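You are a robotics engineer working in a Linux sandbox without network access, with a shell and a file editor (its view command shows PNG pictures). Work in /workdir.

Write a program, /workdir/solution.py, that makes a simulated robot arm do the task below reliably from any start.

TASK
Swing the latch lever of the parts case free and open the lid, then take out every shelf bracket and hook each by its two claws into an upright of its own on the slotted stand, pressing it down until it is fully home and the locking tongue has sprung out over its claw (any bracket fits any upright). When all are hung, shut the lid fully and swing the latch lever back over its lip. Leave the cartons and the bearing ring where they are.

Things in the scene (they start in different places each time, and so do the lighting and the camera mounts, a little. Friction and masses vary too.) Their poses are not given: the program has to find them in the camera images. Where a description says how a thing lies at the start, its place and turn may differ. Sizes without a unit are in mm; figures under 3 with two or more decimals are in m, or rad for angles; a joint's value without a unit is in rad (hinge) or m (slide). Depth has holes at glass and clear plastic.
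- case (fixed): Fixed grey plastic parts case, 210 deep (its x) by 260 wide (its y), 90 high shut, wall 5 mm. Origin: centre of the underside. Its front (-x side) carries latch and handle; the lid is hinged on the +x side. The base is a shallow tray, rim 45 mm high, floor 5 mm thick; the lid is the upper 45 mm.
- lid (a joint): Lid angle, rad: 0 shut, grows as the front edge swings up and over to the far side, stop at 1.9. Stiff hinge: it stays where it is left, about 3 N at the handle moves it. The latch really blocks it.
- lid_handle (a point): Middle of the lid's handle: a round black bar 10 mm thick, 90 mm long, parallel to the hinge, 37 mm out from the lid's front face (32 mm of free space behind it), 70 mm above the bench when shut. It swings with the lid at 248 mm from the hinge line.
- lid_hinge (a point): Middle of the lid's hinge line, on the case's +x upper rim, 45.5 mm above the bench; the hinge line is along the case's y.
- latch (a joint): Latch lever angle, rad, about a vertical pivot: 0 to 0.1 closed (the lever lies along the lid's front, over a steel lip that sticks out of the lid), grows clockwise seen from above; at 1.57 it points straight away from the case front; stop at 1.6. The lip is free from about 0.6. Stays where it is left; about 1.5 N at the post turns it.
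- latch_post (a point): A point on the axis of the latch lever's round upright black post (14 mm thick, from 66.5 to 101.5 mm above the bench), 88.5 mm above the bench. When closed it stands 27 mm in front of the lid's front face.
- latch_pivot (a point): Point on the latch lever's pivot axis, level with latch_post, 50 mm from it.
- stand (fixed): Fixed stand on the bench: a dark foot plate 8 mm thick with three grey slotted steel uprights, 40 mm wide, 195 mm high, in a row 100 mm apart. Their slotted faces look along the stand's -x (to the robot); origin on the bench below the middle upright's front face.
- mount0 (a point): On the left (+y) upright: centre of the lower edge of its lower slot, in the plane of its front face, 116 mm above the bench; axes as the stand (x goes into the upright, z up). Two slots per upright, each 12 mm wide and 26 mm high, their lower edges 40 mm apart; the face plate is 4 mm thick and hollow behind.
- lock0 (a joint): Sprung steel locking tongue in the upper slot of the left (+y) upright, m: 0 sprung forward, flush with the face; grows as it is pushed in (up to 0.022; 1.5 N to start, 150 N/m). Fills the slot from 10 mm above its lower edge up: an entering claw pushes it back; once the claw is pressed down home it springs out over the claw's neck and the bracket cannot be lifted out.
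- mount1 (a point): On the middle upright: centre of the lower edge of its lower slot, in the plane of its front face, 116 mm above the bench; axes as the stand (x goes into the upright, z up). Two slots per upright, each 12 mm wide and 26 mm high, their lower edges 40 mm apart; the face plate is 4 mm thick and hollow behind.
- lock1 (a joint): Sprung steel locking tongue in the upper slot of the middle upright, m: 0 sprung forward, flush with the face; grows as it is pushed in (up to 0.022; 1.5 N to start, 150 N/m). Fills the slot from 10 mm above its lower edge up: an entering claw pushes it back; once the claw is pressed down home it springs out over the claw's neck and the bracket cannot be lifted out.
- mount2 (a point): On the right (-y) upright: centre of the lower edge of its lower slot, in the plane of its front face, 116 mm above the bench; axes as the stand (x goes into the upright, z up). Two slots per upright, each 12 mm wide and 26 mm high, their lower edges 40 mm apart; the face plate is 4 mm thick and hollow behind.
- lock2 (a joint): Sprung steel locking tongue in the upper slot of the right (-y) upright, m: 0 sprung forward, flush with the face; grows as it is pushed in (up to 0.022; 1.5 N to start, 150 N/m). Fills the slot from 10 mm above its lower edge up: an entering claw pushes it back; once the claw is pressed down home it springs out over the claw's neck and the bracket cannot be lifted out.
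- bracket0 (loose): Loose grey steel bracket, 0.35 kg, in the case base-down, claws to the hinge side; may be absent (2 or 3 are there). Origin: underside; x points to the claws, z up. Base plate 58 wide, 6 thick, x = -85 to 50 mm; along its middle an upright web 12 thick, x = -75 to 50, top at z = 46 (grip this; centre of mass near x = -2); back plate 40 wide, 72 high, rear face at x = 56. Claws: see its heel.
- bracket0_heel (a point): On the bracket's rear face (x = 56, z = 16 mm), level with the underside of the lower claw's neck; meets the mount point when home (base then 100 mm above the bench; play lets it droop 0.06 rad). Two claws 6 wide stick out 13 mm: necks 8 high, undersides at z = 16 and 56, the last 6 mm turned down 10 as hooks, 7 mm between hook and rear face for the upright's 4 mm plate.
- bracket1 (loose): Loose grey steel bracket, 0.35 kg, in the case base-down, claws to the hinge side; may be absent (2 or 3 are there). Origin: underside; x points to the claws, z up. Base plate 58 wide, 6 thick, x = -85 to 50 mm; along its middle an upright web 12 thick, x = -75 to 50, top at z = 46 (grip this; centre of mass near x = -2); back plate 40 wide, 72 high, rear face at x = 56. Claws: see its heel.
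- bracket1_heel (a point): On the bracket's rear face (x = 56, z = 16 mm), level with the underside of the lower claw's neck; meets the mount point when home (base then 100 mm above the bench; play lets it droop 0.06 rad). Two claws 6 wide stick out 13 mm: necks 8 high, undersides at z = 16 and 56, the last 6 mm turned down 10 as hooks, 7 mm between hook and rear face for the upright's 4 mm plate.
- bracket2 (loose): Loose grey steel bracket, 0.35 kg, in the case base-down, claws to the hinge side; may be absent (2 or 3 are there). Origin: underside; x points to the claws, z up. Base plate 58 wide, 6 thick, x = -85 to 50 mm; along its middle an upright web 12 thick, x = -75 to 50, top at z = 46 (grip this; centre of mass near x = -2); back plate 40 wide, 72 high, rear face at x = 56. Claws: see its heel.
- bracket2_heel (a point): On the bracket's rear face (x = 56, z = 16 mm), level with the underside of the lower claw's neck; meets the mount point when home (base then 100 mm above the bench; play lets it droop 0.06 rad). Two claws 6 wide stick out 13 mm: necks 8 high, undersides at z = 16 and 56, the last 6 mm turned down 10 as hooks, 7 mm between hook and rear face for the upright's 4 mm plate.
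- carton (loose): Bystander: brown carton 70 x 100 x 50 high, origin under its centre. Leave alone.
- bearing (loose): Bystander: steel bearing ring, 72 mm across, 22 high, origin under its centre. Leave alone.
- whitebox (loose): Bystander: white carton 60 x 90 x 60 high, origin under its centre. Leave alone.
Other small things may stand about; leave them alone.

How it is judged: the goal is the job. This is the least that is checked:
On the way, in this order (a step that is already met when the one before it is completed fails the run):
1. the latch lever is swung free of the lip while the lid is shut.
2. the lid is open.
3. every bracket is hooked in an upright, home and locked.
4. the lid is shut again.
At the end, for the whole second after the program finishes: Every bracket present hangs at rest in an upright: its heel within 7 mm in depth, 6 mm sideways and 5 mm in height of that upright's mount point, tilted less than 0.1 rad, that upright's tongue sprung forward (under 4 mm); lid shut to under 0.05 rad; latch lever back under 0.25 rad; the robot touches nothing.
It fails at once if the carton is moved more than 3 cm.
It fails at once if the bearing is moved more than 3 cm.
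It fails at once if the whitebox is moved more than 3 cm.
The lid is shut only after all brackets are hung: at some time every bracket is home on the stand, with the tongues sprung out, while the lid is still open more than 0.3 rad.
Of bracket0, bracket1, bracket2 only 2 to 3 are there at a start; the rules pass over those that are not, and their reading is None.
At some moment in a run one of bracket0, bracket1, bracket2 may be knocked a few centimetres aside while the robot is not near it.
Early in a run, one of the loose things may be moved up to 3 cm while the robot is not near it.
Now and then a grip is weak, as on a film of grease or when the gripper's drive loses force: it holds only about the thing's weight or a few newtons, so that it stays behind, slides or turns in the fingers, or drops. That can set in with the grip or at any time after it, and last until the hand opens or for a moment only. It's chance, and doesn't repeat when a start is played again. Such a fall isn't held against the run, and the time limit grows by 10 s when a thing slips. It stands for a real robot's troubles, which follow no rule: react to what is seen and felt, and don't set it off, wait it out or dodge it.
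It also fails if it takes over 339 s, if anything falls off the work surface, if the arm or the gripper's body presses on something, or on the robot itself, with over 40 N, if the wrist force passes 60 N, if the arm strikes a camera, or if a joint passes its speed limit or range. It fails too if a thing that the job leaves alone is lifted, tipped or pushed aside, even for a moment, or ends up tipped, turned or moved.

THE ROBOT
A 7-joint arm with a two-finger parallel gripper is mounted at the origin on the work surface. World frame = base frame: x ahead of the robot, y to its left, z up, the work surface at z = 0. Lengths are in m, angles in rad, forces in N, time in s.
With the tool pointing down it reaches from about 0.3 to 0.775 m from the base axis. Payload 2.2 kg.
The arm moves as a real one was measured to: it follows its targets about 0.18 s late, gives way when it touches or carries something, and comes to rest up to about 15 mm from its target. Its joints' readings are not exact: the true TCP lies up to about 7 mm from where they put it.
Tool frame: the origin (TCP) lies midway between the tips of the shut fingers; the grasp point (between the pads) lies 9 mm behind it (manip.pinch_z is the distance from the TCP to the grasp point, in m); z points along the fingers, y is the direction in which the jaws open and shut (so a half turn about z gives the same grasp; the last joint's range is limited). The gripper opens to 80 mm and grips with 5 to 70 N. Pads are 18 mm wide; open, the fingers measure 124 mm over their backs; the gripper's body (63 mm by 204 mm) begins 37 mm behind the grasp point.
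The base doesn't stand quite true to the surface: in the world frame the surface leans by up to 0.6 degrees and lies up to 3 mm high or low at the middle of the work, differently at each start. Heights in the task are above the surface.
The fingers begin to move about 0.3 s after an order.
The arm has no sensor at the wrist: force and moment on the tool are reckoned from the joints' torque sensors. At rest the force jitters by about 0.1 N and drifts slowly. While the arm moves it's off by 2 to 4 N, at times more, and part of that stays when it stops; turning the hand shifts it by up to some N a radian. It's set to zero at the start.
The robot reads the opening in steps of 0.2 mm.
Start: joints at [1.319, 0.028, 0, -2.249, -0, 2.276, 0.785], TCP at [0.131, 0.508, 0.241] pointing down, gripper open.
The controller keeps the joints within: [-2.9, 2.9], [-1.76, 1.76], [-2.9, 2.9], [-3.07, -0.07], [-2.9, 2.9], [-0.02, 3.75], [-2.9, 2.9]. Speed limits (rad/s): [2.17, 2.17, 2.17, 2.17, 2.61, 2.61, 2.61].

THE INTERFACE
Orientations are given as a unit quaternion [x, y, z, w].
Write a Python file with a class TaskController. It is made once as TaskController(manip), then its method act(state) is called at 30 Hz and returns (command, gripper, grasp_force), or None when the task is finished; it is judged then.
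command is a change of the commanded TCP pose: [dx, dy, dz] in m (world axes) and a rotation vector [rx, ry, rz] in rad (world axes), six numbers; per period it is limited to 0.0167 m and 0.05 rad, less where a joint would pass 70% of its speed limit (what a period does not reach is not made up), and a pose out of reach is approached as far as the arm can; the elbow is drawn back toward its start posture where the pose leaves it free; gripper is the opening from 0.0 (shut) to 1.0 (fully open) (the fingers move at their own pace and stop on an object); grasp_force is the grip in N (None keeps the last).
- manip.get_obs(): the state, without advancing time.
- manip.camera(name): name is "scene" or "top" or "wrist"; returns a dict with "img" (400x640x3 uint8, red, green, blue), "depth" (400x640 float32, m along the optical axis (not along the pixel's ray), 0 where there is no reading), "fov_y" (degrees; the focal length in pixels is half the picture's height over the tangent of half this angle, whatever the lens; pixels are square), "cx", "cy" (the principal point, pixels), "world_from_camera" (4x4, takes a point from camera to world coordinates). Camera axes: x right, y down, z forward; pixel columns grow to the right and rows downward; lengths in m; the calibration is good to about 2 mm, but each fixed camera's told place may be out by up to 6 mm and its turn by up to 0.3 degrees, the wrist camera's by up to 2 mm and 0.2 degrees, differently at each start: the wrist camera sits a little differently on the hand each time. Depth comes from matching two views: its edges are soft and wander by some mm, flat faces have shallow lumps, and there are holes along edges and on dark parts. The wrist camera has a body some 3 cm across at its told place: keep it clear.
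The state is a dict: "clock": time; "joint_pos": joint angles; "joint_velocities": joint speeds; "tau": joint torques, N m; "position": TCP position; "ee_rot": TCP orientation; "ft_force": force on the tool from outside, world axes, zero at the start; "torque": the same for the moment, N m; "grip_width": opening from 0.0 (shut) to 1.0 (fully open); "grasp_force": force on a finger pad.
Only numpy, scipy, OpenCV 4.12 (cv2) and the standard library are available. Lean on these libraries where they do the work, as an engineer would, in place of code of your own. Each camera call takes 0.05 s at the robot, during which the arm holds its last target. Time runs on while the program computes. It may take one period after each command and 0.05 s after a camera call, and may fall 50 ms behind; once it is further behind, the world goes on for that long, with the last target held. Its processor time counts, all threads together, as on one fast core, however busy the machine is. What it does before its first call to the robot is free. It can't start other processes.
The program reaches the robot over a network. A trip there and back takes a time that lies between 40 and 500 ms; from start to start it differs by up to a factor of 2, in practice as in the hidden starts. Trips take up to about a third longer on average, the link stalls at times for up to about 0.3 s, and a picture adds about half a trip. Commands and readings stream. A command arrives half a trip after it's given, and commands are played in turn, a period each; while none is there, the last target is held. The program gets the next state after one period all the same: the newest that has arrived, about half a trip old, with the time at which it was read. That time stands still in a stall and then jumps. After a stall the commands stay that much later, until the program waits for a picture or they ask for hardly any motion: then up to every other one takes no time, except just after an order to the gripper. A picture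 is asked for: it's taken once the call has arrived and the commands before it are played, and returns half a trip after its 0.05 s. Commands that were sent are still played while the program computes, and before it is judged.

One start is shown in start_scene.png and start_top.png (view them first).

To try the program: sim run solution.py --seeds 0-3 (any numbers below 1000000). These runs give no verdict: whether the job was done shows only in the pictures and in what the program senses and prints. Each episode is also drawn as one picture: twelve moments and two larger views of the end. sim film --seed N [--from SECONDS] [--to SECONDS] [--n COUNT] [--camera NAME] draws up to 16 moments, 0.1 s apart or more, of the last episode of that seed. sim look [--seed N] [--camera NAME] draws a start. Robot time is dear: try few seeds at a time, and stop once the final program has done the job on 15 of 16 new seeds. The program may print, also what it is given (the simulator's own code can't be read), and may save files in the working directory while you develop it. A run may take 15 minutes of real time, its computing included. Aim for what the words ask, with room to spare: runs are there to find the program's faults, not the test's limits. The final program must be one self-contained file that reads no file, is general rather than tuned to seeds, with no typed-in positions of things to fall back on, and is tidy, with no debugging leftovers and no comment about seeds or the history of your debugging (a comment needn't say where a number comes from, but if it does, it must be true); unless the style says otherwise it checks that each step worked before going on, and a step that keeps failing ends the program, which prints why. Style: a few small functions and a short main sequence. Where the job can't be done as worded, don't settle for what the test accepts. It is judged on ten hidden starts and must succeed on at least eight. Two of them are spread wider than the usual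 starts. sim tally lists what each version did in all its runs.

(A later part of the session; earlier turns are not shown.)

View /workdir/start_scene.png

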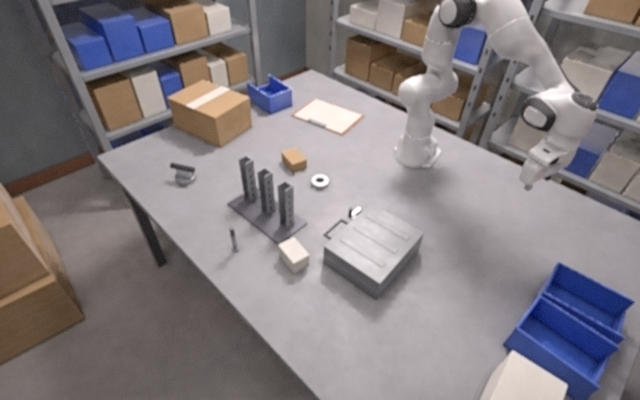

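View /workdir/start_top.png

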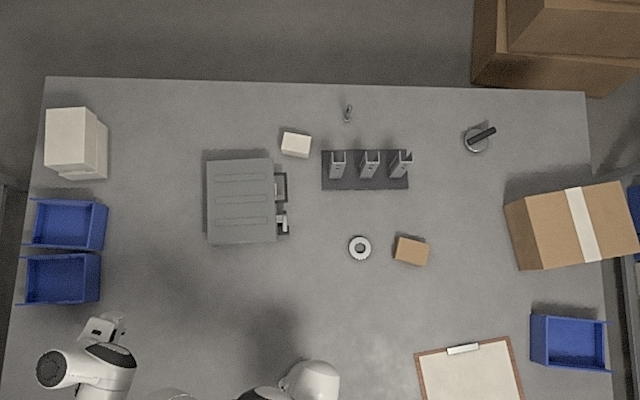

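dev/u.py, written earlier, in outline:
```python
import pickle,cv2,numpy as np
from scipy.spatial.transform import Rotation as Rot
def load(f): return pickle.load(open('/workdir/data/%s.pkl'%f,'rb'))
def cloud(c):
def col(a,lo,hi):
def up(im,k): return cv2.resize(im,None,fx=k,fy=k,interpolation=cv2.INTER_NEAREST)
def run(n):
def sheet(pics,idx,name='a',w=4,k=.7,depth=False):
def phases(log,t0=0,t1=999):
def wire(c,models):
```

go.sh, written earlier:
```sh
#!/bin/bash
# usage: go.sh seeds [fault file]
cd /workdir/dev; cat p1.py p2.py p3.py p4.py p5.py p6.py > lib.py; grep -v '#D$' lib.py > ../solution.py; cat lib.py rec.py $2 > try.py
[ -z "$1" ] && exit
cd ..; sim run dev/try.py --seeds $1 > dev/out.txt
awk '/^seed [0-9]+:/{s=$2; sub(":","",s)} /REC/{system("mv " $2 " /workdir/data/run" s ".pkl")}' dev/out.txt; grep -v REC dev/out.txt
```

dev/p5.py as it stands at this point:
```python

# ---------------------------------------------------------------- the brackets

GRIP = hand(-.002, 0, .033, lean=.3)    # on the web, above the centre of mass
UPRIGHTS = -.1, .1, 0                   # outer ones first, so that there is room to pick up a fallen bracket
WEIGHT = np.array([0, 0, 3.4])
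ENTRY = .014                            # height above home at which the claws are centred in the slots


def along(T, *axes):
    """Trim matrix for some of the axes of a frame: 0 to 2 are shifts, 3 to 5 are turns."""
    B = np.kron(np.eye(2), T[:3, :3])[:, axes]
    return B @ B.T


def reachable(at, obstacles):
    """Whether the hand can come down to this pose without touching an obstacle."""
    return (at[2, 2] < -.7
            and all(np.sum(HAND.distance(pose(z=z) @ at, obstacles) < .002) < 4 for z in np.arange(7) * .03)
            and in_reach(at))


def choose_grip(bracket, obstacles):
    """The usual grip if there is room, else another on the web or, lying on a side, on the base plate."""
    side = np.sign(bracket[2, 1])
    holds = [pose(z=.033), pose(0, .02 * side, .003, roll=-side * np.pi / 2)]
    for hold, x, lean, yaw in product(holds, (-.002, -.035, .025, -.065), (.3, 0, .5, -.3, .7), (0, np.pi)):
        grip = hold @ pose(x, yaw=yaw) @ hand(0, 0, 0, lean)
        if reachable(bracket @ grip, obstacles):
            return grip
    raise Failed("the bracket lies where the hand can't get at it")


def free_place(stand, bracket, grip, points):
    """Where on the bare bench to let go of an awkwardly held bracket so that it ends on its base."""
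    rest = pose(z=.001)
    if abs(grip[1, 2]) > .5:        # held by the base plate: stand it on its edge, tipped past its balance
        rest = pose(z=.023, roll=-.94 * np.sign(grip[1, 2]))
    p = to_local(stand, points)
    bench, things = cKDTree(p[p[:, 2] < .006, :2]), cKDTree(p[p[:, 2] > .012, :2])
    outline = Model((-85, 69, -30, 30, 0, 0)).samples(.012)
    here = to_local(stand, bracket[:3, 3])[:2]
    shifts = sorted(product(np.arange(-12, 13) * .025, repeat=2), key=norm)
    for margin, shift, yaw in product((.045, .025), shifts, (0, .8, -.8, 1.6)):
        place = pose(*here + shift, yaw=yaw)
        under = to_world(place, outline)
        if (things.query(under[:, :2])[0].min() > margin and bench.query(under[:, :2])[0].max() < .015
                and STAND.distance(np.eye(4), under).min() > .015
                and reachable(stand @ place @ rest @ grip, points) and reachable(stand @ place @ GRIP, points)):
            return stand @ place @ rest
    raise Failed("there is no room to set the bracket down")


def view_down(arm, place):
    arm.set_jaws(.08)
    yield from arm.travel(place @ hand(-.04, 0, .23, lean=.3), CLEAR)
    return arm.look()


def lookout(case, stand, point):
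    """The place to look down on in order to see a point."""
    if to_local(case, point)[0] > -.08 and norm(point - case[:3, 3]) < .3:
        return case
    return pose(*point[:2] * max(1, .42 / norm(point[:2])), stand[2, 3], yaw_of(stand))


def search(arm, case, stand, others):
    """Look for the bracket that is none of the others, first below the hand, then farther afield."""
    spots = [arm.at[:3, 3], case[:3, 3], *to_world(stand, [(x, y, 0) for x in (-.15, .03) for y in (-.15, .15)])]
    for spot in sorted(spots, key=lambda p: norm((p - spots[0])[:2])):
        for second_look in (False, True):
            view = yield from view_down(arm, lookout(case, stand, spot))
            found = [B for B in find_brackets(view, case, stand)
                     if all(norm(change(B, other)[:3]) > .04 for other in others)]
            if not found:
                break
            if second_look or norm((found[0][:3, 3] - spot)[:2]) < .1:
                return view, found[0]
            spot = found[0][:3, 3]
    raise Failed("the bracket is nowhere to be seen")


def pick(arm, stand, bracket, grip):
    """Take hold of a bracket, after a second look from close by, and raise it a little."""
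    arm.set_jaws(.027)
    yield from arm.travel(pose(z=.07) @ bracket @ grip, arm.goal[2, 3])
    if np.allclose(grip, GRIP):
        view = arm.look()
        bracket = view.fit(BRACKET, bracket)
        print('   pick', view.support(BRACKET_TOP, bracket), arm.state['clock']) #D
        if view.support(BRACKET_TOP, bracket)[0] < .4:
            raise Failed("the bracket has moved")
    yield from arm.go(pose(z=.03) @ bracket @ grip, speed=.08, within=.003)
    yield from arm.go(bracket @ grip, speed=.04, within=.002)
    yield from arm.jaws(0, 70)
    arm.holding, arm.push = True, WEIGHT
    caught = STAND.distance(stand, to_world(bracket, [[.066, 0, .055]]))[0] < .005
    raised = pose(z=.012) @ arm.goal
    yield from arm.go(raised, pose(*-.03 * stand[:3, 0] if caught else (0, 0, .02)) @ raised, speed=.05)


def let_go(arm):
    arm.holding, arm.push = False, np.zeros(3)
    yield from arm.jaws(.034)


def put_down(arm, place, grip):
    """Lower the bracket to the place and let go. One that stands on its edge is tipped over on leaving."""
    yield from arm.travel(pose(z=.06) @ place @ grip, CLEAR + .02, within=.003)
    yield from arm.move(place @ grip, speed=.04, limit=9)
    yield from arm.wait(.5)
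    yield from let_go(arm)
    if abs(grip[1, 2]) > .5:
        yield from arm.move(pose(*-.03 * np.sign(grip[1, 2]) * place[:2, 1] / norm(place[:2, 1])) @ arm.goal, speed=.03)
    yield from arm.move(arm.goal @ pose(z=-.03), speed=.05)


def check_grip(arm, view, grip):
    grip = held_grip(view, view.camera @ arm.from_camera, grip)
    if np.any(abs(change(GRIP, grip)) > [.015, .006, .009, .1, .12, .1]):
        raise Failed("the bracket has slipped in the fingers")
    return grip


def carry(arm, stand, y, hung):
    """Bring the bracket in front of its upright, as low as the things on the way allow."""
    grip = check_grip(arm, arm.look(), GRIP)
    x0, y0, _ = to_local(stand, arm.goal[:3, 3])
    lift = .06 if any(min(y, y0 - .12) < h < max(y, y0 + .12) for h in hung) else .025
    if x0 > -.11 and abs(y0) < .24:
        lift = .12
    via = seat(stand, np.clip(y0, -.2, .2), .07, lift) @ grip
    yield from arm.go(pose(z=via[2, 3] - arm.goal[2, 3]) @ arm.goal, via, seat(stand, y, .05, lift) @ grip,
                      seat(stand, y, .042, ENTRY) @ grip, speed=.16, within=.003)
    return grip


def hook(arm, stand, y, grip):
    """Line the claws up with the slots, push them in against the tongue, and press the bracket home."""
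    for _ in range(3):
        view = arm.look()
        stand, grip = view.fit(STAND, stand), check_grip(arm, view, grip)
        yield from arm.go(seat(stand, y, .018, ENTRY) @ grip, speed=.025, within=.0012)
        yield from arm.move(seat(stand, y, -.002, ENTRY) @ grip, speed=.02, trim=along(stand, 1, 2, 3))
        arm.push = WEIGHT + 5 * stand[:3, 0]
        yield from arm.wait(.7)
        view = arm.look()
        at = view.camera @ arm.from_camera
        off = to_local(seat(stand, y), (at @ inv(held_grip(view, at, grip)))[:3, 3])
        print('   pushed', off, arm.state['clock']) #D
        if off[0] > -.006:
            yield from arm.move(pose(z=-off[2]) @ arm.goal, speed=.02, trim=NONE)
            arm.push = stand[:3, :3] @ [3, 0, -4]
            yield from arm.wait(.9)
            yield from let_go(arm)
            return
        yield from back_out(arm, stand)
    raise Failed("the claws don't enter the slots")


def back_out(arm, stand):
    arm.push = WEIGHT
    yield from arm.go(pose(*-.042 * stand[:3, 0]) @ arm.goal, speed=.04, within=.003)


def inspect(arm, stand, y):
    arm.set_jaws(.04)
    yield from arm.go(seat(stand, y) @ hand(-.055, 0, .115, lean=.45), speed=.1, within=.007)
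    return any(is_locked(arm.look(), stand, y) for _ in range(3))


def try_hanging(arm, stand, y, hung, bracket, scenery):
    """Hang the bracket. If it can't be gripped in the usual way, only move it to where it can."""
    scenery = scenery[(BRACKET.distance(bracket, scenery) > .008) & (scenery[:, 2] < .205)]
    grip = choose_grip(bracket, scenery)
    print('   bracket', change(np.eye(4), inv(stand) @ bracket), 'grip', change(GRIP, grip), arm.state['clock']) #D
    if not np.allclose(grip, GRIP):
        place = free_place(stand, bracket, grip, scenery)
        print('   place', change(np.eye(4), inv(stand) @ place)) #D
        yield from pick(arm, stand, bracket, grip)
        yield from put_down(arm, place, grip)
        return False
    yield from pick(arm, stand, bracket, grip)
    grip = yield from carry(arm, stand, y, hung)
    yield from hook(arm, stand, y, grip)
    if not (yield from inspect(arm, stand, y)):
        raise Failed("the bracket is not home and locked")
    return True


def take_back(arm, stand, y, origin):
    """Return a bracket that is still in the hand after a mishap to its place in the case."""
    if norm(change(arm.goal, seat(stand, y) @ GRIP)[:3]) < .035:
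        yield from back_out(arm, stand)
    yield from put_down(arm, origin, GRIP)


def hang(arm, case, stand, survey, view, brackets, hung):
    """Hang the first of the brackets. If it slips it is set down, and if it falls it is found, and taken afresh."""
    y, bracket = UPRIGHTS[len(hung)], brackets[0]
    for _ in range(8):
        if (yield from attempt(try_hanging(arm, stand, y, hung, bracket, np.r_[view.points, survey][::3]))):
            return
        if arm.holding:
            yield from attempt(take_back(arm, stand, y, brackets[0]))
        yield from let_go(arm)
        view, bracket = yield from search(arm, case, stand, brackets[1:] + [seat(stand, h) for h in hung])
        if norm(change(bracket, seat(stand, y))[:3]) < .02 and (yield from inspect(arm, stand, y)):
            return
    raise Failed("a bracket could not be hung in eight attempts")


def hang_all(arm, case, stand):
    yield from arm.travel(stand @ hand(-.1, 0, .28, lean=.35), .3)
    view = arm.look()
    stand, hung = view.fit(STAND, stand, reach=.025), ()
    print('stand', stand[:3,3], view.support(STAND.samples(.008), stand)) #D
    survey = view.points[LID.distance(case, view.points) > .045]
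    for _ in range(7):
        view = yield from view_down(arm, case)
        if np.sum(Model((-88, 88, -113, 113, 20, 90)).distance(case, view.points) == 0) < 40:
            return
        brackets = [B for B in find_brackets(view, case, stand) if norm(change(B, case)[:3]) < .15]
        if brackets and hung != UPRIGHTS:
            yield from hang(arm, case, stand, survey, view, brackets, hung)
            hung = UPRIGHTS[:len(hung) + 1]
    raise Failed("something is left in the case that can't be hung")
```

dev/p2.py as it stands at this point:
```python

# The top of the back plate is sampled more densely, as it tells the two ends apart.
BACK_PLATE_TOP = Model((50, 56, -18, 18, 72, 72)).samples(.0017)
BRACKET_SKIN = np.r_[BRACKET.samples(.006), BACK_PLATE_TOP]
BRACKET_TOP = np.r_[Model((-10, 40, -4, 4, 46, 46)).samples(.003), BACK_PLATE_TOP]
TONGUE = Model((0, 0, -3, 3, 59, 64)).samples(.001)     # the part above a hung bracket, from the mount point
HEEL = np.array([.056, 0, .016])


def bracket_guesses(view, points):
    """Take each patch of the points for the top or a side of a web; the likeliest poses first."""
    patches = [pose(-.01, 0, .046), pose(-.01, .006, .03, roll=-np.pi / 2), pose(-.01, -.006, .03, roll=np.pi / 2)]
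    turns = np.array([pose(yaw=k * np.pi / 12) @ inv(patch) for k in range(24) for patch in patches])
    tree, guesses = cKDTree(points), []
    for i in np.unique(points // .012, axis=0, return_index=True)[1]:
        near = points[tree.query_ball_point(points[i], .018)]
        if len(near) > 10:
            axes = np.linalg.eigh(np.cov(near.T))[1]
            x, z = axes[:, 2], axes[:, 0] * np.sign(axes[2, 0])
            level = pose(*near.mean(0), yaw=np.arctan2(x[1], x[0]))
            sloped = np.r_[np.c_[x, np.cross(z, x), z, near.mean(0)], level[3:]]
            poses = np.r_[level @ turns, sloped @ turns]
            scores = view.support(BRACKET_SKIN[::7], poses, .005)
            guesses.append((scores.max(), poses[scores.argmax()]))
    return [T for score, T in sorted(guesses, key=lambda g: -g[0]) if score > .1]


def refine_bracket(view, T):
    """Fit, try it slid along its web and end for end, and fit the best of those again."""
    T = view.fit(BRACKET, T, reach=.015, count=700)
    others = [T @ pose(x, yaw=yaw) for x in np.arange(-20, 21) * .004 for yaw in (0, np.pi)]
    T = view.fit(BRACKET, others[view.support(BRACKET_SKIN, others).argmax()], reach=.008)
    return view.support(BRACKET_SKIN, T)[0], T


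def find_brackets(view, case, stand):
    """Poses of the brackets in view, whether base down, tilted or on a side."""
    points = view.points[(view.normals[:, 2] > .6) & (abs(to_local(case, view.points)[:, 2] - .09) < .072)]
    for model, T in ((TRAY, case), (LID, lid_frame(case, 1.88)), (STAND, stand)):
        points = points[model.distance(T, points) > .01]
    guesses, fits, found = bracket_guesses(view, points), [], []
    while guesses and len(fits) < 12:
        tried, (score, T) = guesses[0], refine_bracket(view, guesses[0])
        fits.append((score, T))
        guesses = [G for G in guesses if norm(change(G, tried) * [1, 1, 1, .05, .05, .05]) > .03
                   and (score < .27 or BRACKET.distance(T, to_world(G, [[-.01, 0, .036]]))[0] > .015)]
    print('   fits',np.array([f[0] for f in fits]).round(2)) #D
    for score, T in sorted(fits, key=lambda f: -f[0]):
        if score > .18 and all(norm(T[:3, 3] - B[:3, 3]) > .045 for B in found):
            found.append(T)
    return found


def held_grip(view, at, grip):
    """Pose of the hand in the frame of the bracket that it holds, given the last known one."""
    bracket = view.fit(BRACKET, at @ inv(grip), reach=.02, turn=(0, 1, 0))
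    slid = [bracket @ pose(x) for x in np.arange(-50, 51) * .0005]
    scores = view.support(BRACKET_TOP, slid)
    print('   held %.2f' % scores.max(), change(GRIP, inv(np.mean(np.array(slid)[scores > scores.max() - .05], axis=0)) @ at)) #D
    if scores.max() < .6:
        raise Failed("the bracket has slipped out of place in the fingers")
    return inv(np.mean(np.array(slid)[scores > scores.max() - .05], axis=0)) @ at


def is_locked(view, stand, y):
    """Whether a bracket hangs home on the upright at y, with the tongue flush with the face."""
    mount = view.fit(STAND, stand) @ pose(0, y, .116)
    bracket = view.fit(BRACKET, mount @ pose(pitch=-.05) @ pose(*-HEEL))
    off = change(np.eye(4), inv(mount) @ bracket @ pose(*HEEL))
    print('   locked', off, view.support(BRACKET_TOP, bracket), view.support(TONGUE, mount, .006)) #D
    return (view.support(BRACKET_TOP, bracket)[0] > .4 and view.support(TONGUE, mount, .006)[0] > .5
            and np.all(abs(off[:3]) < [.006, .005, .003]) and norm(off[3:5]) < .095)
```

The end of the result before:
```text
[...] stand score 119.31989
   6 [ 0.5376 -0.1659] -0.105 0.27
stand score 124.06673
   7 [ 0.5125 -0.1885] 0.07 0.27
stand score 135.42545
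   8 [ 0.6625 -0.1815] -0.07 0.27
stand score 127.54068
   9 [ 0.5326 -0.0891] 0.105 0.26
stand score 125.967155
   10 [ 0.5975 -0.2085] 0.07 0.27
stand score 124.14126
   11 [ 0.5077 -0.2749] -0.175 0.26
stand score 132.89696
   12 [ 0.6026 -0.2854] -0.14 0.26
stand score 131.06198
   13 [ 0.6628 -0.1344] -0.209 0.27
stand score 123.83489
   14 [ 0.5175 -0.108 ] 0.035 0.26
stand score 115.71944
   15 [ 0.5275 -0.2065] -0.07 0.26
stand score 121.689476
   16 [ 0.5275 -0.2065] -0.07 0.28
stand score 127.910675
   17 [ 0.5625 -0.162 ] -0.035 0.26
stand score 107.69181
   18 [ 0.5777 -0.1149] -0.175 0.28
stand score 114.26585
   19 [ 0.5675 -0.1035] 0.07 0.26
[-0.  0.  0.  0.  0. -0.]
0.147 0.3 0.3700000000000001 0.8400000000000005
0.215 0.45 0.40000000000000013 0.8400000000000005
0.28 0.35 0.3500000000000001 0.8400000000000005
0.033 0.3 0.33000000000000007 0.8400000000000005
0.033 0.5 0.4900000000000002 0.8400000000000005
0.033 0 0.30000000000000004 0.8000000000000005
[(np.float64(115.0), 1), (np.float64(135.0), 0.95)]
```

```bash
cd /workdir/dev; python3 - <<'E'
s=open('p5.py').read()
s=s.replace("hand(-.055, 0, .115, lean=.45), speed=.1","hand(-.058, 0, .16, lean=.33), speed=.12")
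s=s.replace('''    via = seat(stand, np.clip(y0, -.2, .2), .07, lift) @ grip
''','''    gap = np.clip(norm(seat(stand, .1)[:2, 3]) - .38, .032, .05)      # less where the elbow would fold up
    via = seat(stand, np.clip(y0, -.2, .2), gap, lift) @ grip
''').replace("seat(stand, y, .05, lift)","seat(stand, y, gap, lift)").replace("seat(stand, y, .042, ENTRY)","seat(stand, y, min(gap, .042), ENTRY)").replace("-.042 * stand","-.032 * stand")
open('p5.py','w').write(s)
s=open('p2.py').read()
s=s.replace("mount, .006","mount, .008").replace("[.006, .005, .003]","[.006, .005, .004]")
open('p2.py','w').write(s)
E
sed -i 's/score < 20/score < 50/' p1.py
./go.sh 128,135,157,121 | grep -vE "held 0.[789]|pick .0.[5-9]|fits|grip .0. 0. 0. 0. 0. 0"; cat > lim.py <<'E'
from u import *
import sys
for s in sys.argv[1:]:
  p,l,_=run(s);q=np.array([x[0]['joint_pos'] for x in l]);t=np.abs([x[3][:3] for x in l]).max(1)
  print(s,q.min(0).round(2),q.max(0).round(2),'trim %.3f'%t.max(),l[t.argmax()][4][1:-1])
E
python3 lim.py 128 135 157 121
```

```text
seed 128: ran (145.27 s, 1.2 s of it while the program computed)
  peaks (forces smoothed over 0.04 s; joint_speed as a share of its limit): {'wrist_N': 17.4, 'joint_speed': 0.4}
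  printed:
    stand score 112.24609
    latch 1.4 0.005089518934518092 6.975
    latch 1.4 1.3138065183034782 20.4333
    lid 0.6730358434940791 34.3167
    lid 1.822215282906547 45.225
    stand [ 0.4899 -0.1793  0.0027] [0.2594]
       pushed [ 0.0009 -0.0005  0.014 ] 72.5833
       locked [-0.0009 -0.0002 -0.0002  0.0068 -0.0577 -0.0056] [0.7278] [1.]
       pushed [0.0004 0.0009 0.0133] 99.7167
       locked [-0.001   0.0029 -0.0004  0.0043 -0.0561 -0.0071] [0.7889] [1.]
    lid 1.8757559476776757 110.8333
    lid 0.5201327336051023 122.2167
    lid 0.012749756100959797 129.9333
    latch 0 1.3036923767029256 132.0333
    latch 0 -0.04637607450847964 143.775
seed 135: ran (140.28 s, 1.28 s of it while the program computed)
  peaks (forces smoothed over 0.04 s; joint_speed as a share of its limit): {'wrist_N': 15.37, 'joint_speed': 0.52}
  printed:
    stand score 140.6472
    latch 0.95 -0.018696012008942022 7.3583
    latch 0.95 0.9298889475209104 18.6
    lid 0.6637544100558552 32.1583
    lid 1.821933415344287 42.8167
    stand [ 0.6415 -0.2076  0.002 ] [0.2422]
       pushed [-0.     -0.0005  0.014 ] 67.9333
       locked [-0.0011 -0.0011  0.0002  0.0147 -0.0576 -0.0087] [0.8111] [0.9512]
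       pushed [ 0.0003 -0.0008  0.0139] 94.8583
       locked [-0.0011 -0.0016  0.      0.0084 -0.056  -0.0401] [0.8222] [1.]
    lid 1.8848190886024185 105.5417
    lid 0.5079511705818314 117.0083
    lid 0.015584504864888826 125.7583
    latch 0 1.02319661183171 127.725
    latch 0 0.05733432257031442 138.8333
seed 157: ran (133.02 s, 1.2 s of it while the program computed)
  peaks (forces smoothed over 0.04 s; joint_speed as a share of its limit): {'wrist_N': 14.57, 'joint_speed': 0.59}
  printed:
    stand score 131.18414
    latch 1.4 -0.03561392017401021 7.1833
    latch 1.4 1.3842184116077791 17.875
    lid 0.6755364996130585 29.7833
    lid 1.8547046372911504 40.3333
    stand [ 0.6414 -0.1819  0.0034] [0.249]
       pushed [ 0.0002 -0.0003  0.0138] 63.525
       locked [-0.0014  0.0033  0.0003  0.0096 -0.0564  0.0509] [0.775] [1.]
       pushed [ 0.0004 -0.0008  0.0139] 88.5167
       locked [-0.0008  0.0016  0.0002  0.0095 -0.0579 -0.0027] [0.7417] [1.]
    lid 1.90181569608718 98.2333
    lid 0.5183063539633603 109.6417
    lid 0.009982351287492447 118.0583
    latch 0 1.3972441778928375 120.2083
    latch 0 -0.08661966014350266 131.5667
seed 121: ran (164.4 s, 1.7 s of it while the program computed)
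  peaks (forces smoothed over 0.04 s; joint_speed as a share of its limit): {'wrist_N': 15.57, 'joint_speed': 0.66}
  printed:
    stand score 107.789825
    latch 0.95 0.03126355253122088 7.325
    latch 0.95 0.8747174736719059 17.4667
    lid 0.6718513544005403 29.6333
    lid 1.823549840550308 40.2
    stand [ 0.5917 -0.1441  0.0039] [0.259]
       pushed [ 0.0006 -0.0003  0.014 ] 65.3667
       locked [-0.001   0.0008  0.0005  0.0129 -0.0573 -0.009 ] [0.7861] [1.]
       pushed [ 0.0002 -0.0003  0.014 ] 91.5417
       locked [-0.0011  0.0022  0.0003  0.0048 -0.0568 -0.0005] [0.8306] [0.9756]
       pushed [ 0.0008 -0.0004  0.014 ] 118.4
       locked [-0.0011  0.001   0.0002  0.0014 -0.0568  0.0006] [0.8222] [1.]
    lid 1.8806352879580313 128.8417
    lid 0.5165931728374413 140.225
    lid 0.010696616722333352 149.1667
    latch 0 0.8670865830998944 151.25
    latch 0 -0.038318646755398984 162.8833
seed 121 drawn, picture: /workdir/pics/film_101_121.png
seed 128 drawn, picture: /workdir/pics/film_101_128.png
seed 135 drawn, picture: /workdir/pics/film_101_135.png
seed 157 drawn, picture: /workdir/pics/film_101_157.png
4 run
128 [-0.71 -0.58 -0.52 -3.   -0.56  1.59 -0.95] [ 1.32  0.77  0.27 -1.48  0.7   3.07  0.79] trim 0.005 ['swing_latch:486', 'attempt:442', 'lead_post:467', 'go:415']
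135 [-0.66 -0.28 -0.58 -2.52 -0.62  1.71 -1.11] [ 1.32  0.89  0.31 -1.4   0.43  2.95  0.79] trim 0.005 ['swing_latch:486', 'attempt:442', 'lead_post:471']
157 [-0.66 -0.33 -0.6  -2.57 -0.5   1.47 -0.81] [ 1.32  0.78  0.32 -1.27  0.53  2.97  0.79] trim 0.005 ['shut_lid:554', 'attempt:442', 'press_lid:528', 'go:415']
121 [-0.58 -0.27 -0.57 -2.63 -0.51  1.54 -0.9 ] [ 1.32  0.78  0.33 -1.35  0.51  3.03  1.19] trim 0.005 ['hang_all:782', 'hang:759', 'attempt:442', 'try_hanging:740', 'pick:642', 'travel:436', 'go:415']
```

```bash
cd /workdir/dev; python3 -c "
from u import *
from lib import *
l=run(157)[1];L=[x for x in l if 63<x[0]['clock']<68.5];A=L[0][1]
for x in L[::5]: print('%.1f'%x[0]['clock'],change(A,x[2]),x[0]['ft_force'].round(1),round(x[0]['grip_width']*80,1),x[4][-3:])
"
```

View /workdir/pics/film_101_135.png

```text
63.0 [-0.002   0.     -0.0003 -0.0024  0.0057  0.0027] [-13.6  -2.1  -2.4] 11.6 ['try_hanging:742', 'hook:703', 'wait:386']
63.6 [-0.002   0.     -0.0002 -0.0022  0.0061  0.0032] [-13.8  -1.6  -1.9] 11.6 ['try_hanging:742', 'hook:709', 'move:397']
63.8 [-0.002   0.     -0.0002 -0.0021  0.0061  0.0032] [-13.5  -1.6  -1.9] 11.6 ['try_hanging:742', 'hook:709', 'move:397']
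63.9 [-0.002   0.     -0.0003 -0.0018  0.006   0.0033] [-13.3  -2.1  -1.8] 11.6 ['try_hanging:742', 'hook:709', 'move:397']
64.1 [-0.002   0.0001 -0.0005  0.0001  0.0052  0.0029] [-12.7  -2.5  -1.2] 11.6 ['try_hanging:742', 'hook:709', 'move:397']
64.3 [-0.0019 -0.0001 -0.0021  0.0033  0.0025  0.0008] [-13.3  -2.4  -0.3] 11.6 ['try_hanging:742', 'hook:709', 'move:397']
64.4 [-0.0019 -0.0002 -0.0055  0.0072 -0.     -0.0019] [-13.2  -3.2  -0.8] 11.6 ['try_hanging:742', 'hook:711', 'wait:386']
64.6 [-0.0019 -0.0001 -0.0095  0.0102 -0.0017 -0.0041] [-11.   -3.6  -1.8] 11.6 ['try_hanging:742', 'hook:711', 'wait:386']
64.8 [-0.0021  0.0003 -0.013   0.0131 -0.0007 -0.005 ] [-6.3 -4.6  1. ] 11.6 ['try_hanging:742', 'hook:711', 'wait:386']
64.9 [-0.0021  0.0002 -0.0146  0.0135 -0.0013 -0.0039] [-15.   -1.2   7. ] 11.6 ['try_hanging:742', 'hook:711', 'wait:386']
65.1 [-0.002   0.0002 -0.0145  0.0141 -0.0017 -0.004 ] [-14.6  -1.2   6.6] 11.6 ['try_hanging:742', 'hook:711', 'wait:386']
65.3 [-0.002   0.0002 -0.0145  0.0142 -0.0019 -0.0034] [-14.1  -1.5   6.1] 11.6 ['try_hanging:742', 'hook:711', 'wait:386']
65.4 [-0.002   0.0002 -0.0144  0.0141 -0.002  -0.0028] [-13.8  -1.8   5.4] 11.6 ['let_go:660', 'jaws:425', 'wait:386']
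65.6 [-0.0021  0.0001 -0.0149  0.0143 -0.0014 -0.002 ] [-13.8  -0.8   6.8] 11.9 ['let_go:660', 'jaws:425', 'wait:386']
65.8 [-0.0023 -0.     -0.0151  0.0153 -0.0014 -0.0024] [-8.7 -0.9  3.5] 11.9 ['let_go:660', 'jaws:425', 'wait:386']
65.9 [-0.0016  0.0001 -0.0146  0.0146 -0.0034 -0.0016] [-3.7 -2.8  1.4] 15.8 ['let_go:660', 'jaws:428', 'wait:386']
66.1 [ 0.0005  0.0012 -0.0132  0.0138 -0.0076  0.0009] [-3.5 -2.8  1.4] 31.0 ['let_go:660', 'jaws:428', 'wait:386']
66.2 [ 0.0009  0.0014 -0.0129  0.0135 -0.0081  0.0019] [-4.8 -2.3  1. ] 33.9 ['let_go:660', 'jaws:428', 'wait:386']
66.4 [ 0.0008  0.0012 -0.0129  0.0131 -0.0081  0.0023] [-4.6 -2.3  1.7] 33.9 ['inspect:725', 'go:406', 'move:397']
66.6 [ 0.0008  0.001  -0.0128  0.0129 -0.0081  0.0029] [-4.9 -2.4  1.8] 33.9 ['inspect:725', 'go:406', 'move:397']
66.8 [ 0.0007  0.001  -0.0128  0.0124 -0.0079  0.0038] [-4.8 -2.5  2.1] 33.9 ['inspect:725', 'go:406', 'move:397']
66.9 [ 0.0006 -0.0001 -0.0111  0.0117 -0.0102  0.0025] [-5.4 -4.  -1.9] 34.2 ['inspect:725', 'go:406', 'move:397']
67.1 [-0.0028 -0.0018 -0.0002  0.0099 -0.0143 -0.0002] [-2.8 -2.  -2.1] 39.8 ['inspect:725', 'go:406', 'move:397']
67.2 [-0.0094 -0.0031  0.0188  0.0079 -0.0181 -0.0023] [-1.4 -3.3 -0.8] 40.0 ['inspect:725', 'go:406', 'move:397']
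67.4 [-0.0197 -0.0041  0.0443  0.0043 -0.0211 -0.0045] [-3.5 -1.8 -2. ] 40.0 ['inspect:725', 'go:406', 'move:397']
67.6 [-0.0309 -0.0044  0.0686  0.0006 -0.0239 -0.0045] [-2.2 -3.  -0.6] 40.0 ['inspect:725', 'go:406', 'move:397']
67.8 [-0.0411 -0.0033  0.09    0.0008 -0.0292 -0.0042] [-3.4 -0.3 -1.3] 40.0 ['inspect:725', 'go:408', 'wait:386']
67.9 [-0.0489 -0.0015  0.1057  0.0011 -0.0341 -0.0031] [-3.6 -2.  -0.5] 40.0 ['inspect:725', 'go:408', 'wait:386']
68.1 [-0.0535  0.0003  0.1132  0.0005 -0.0366 -0.0021] [-1.5 -1.   0.7] 40.0 ['inspect:725', 'go:408', 'wait:386']
```

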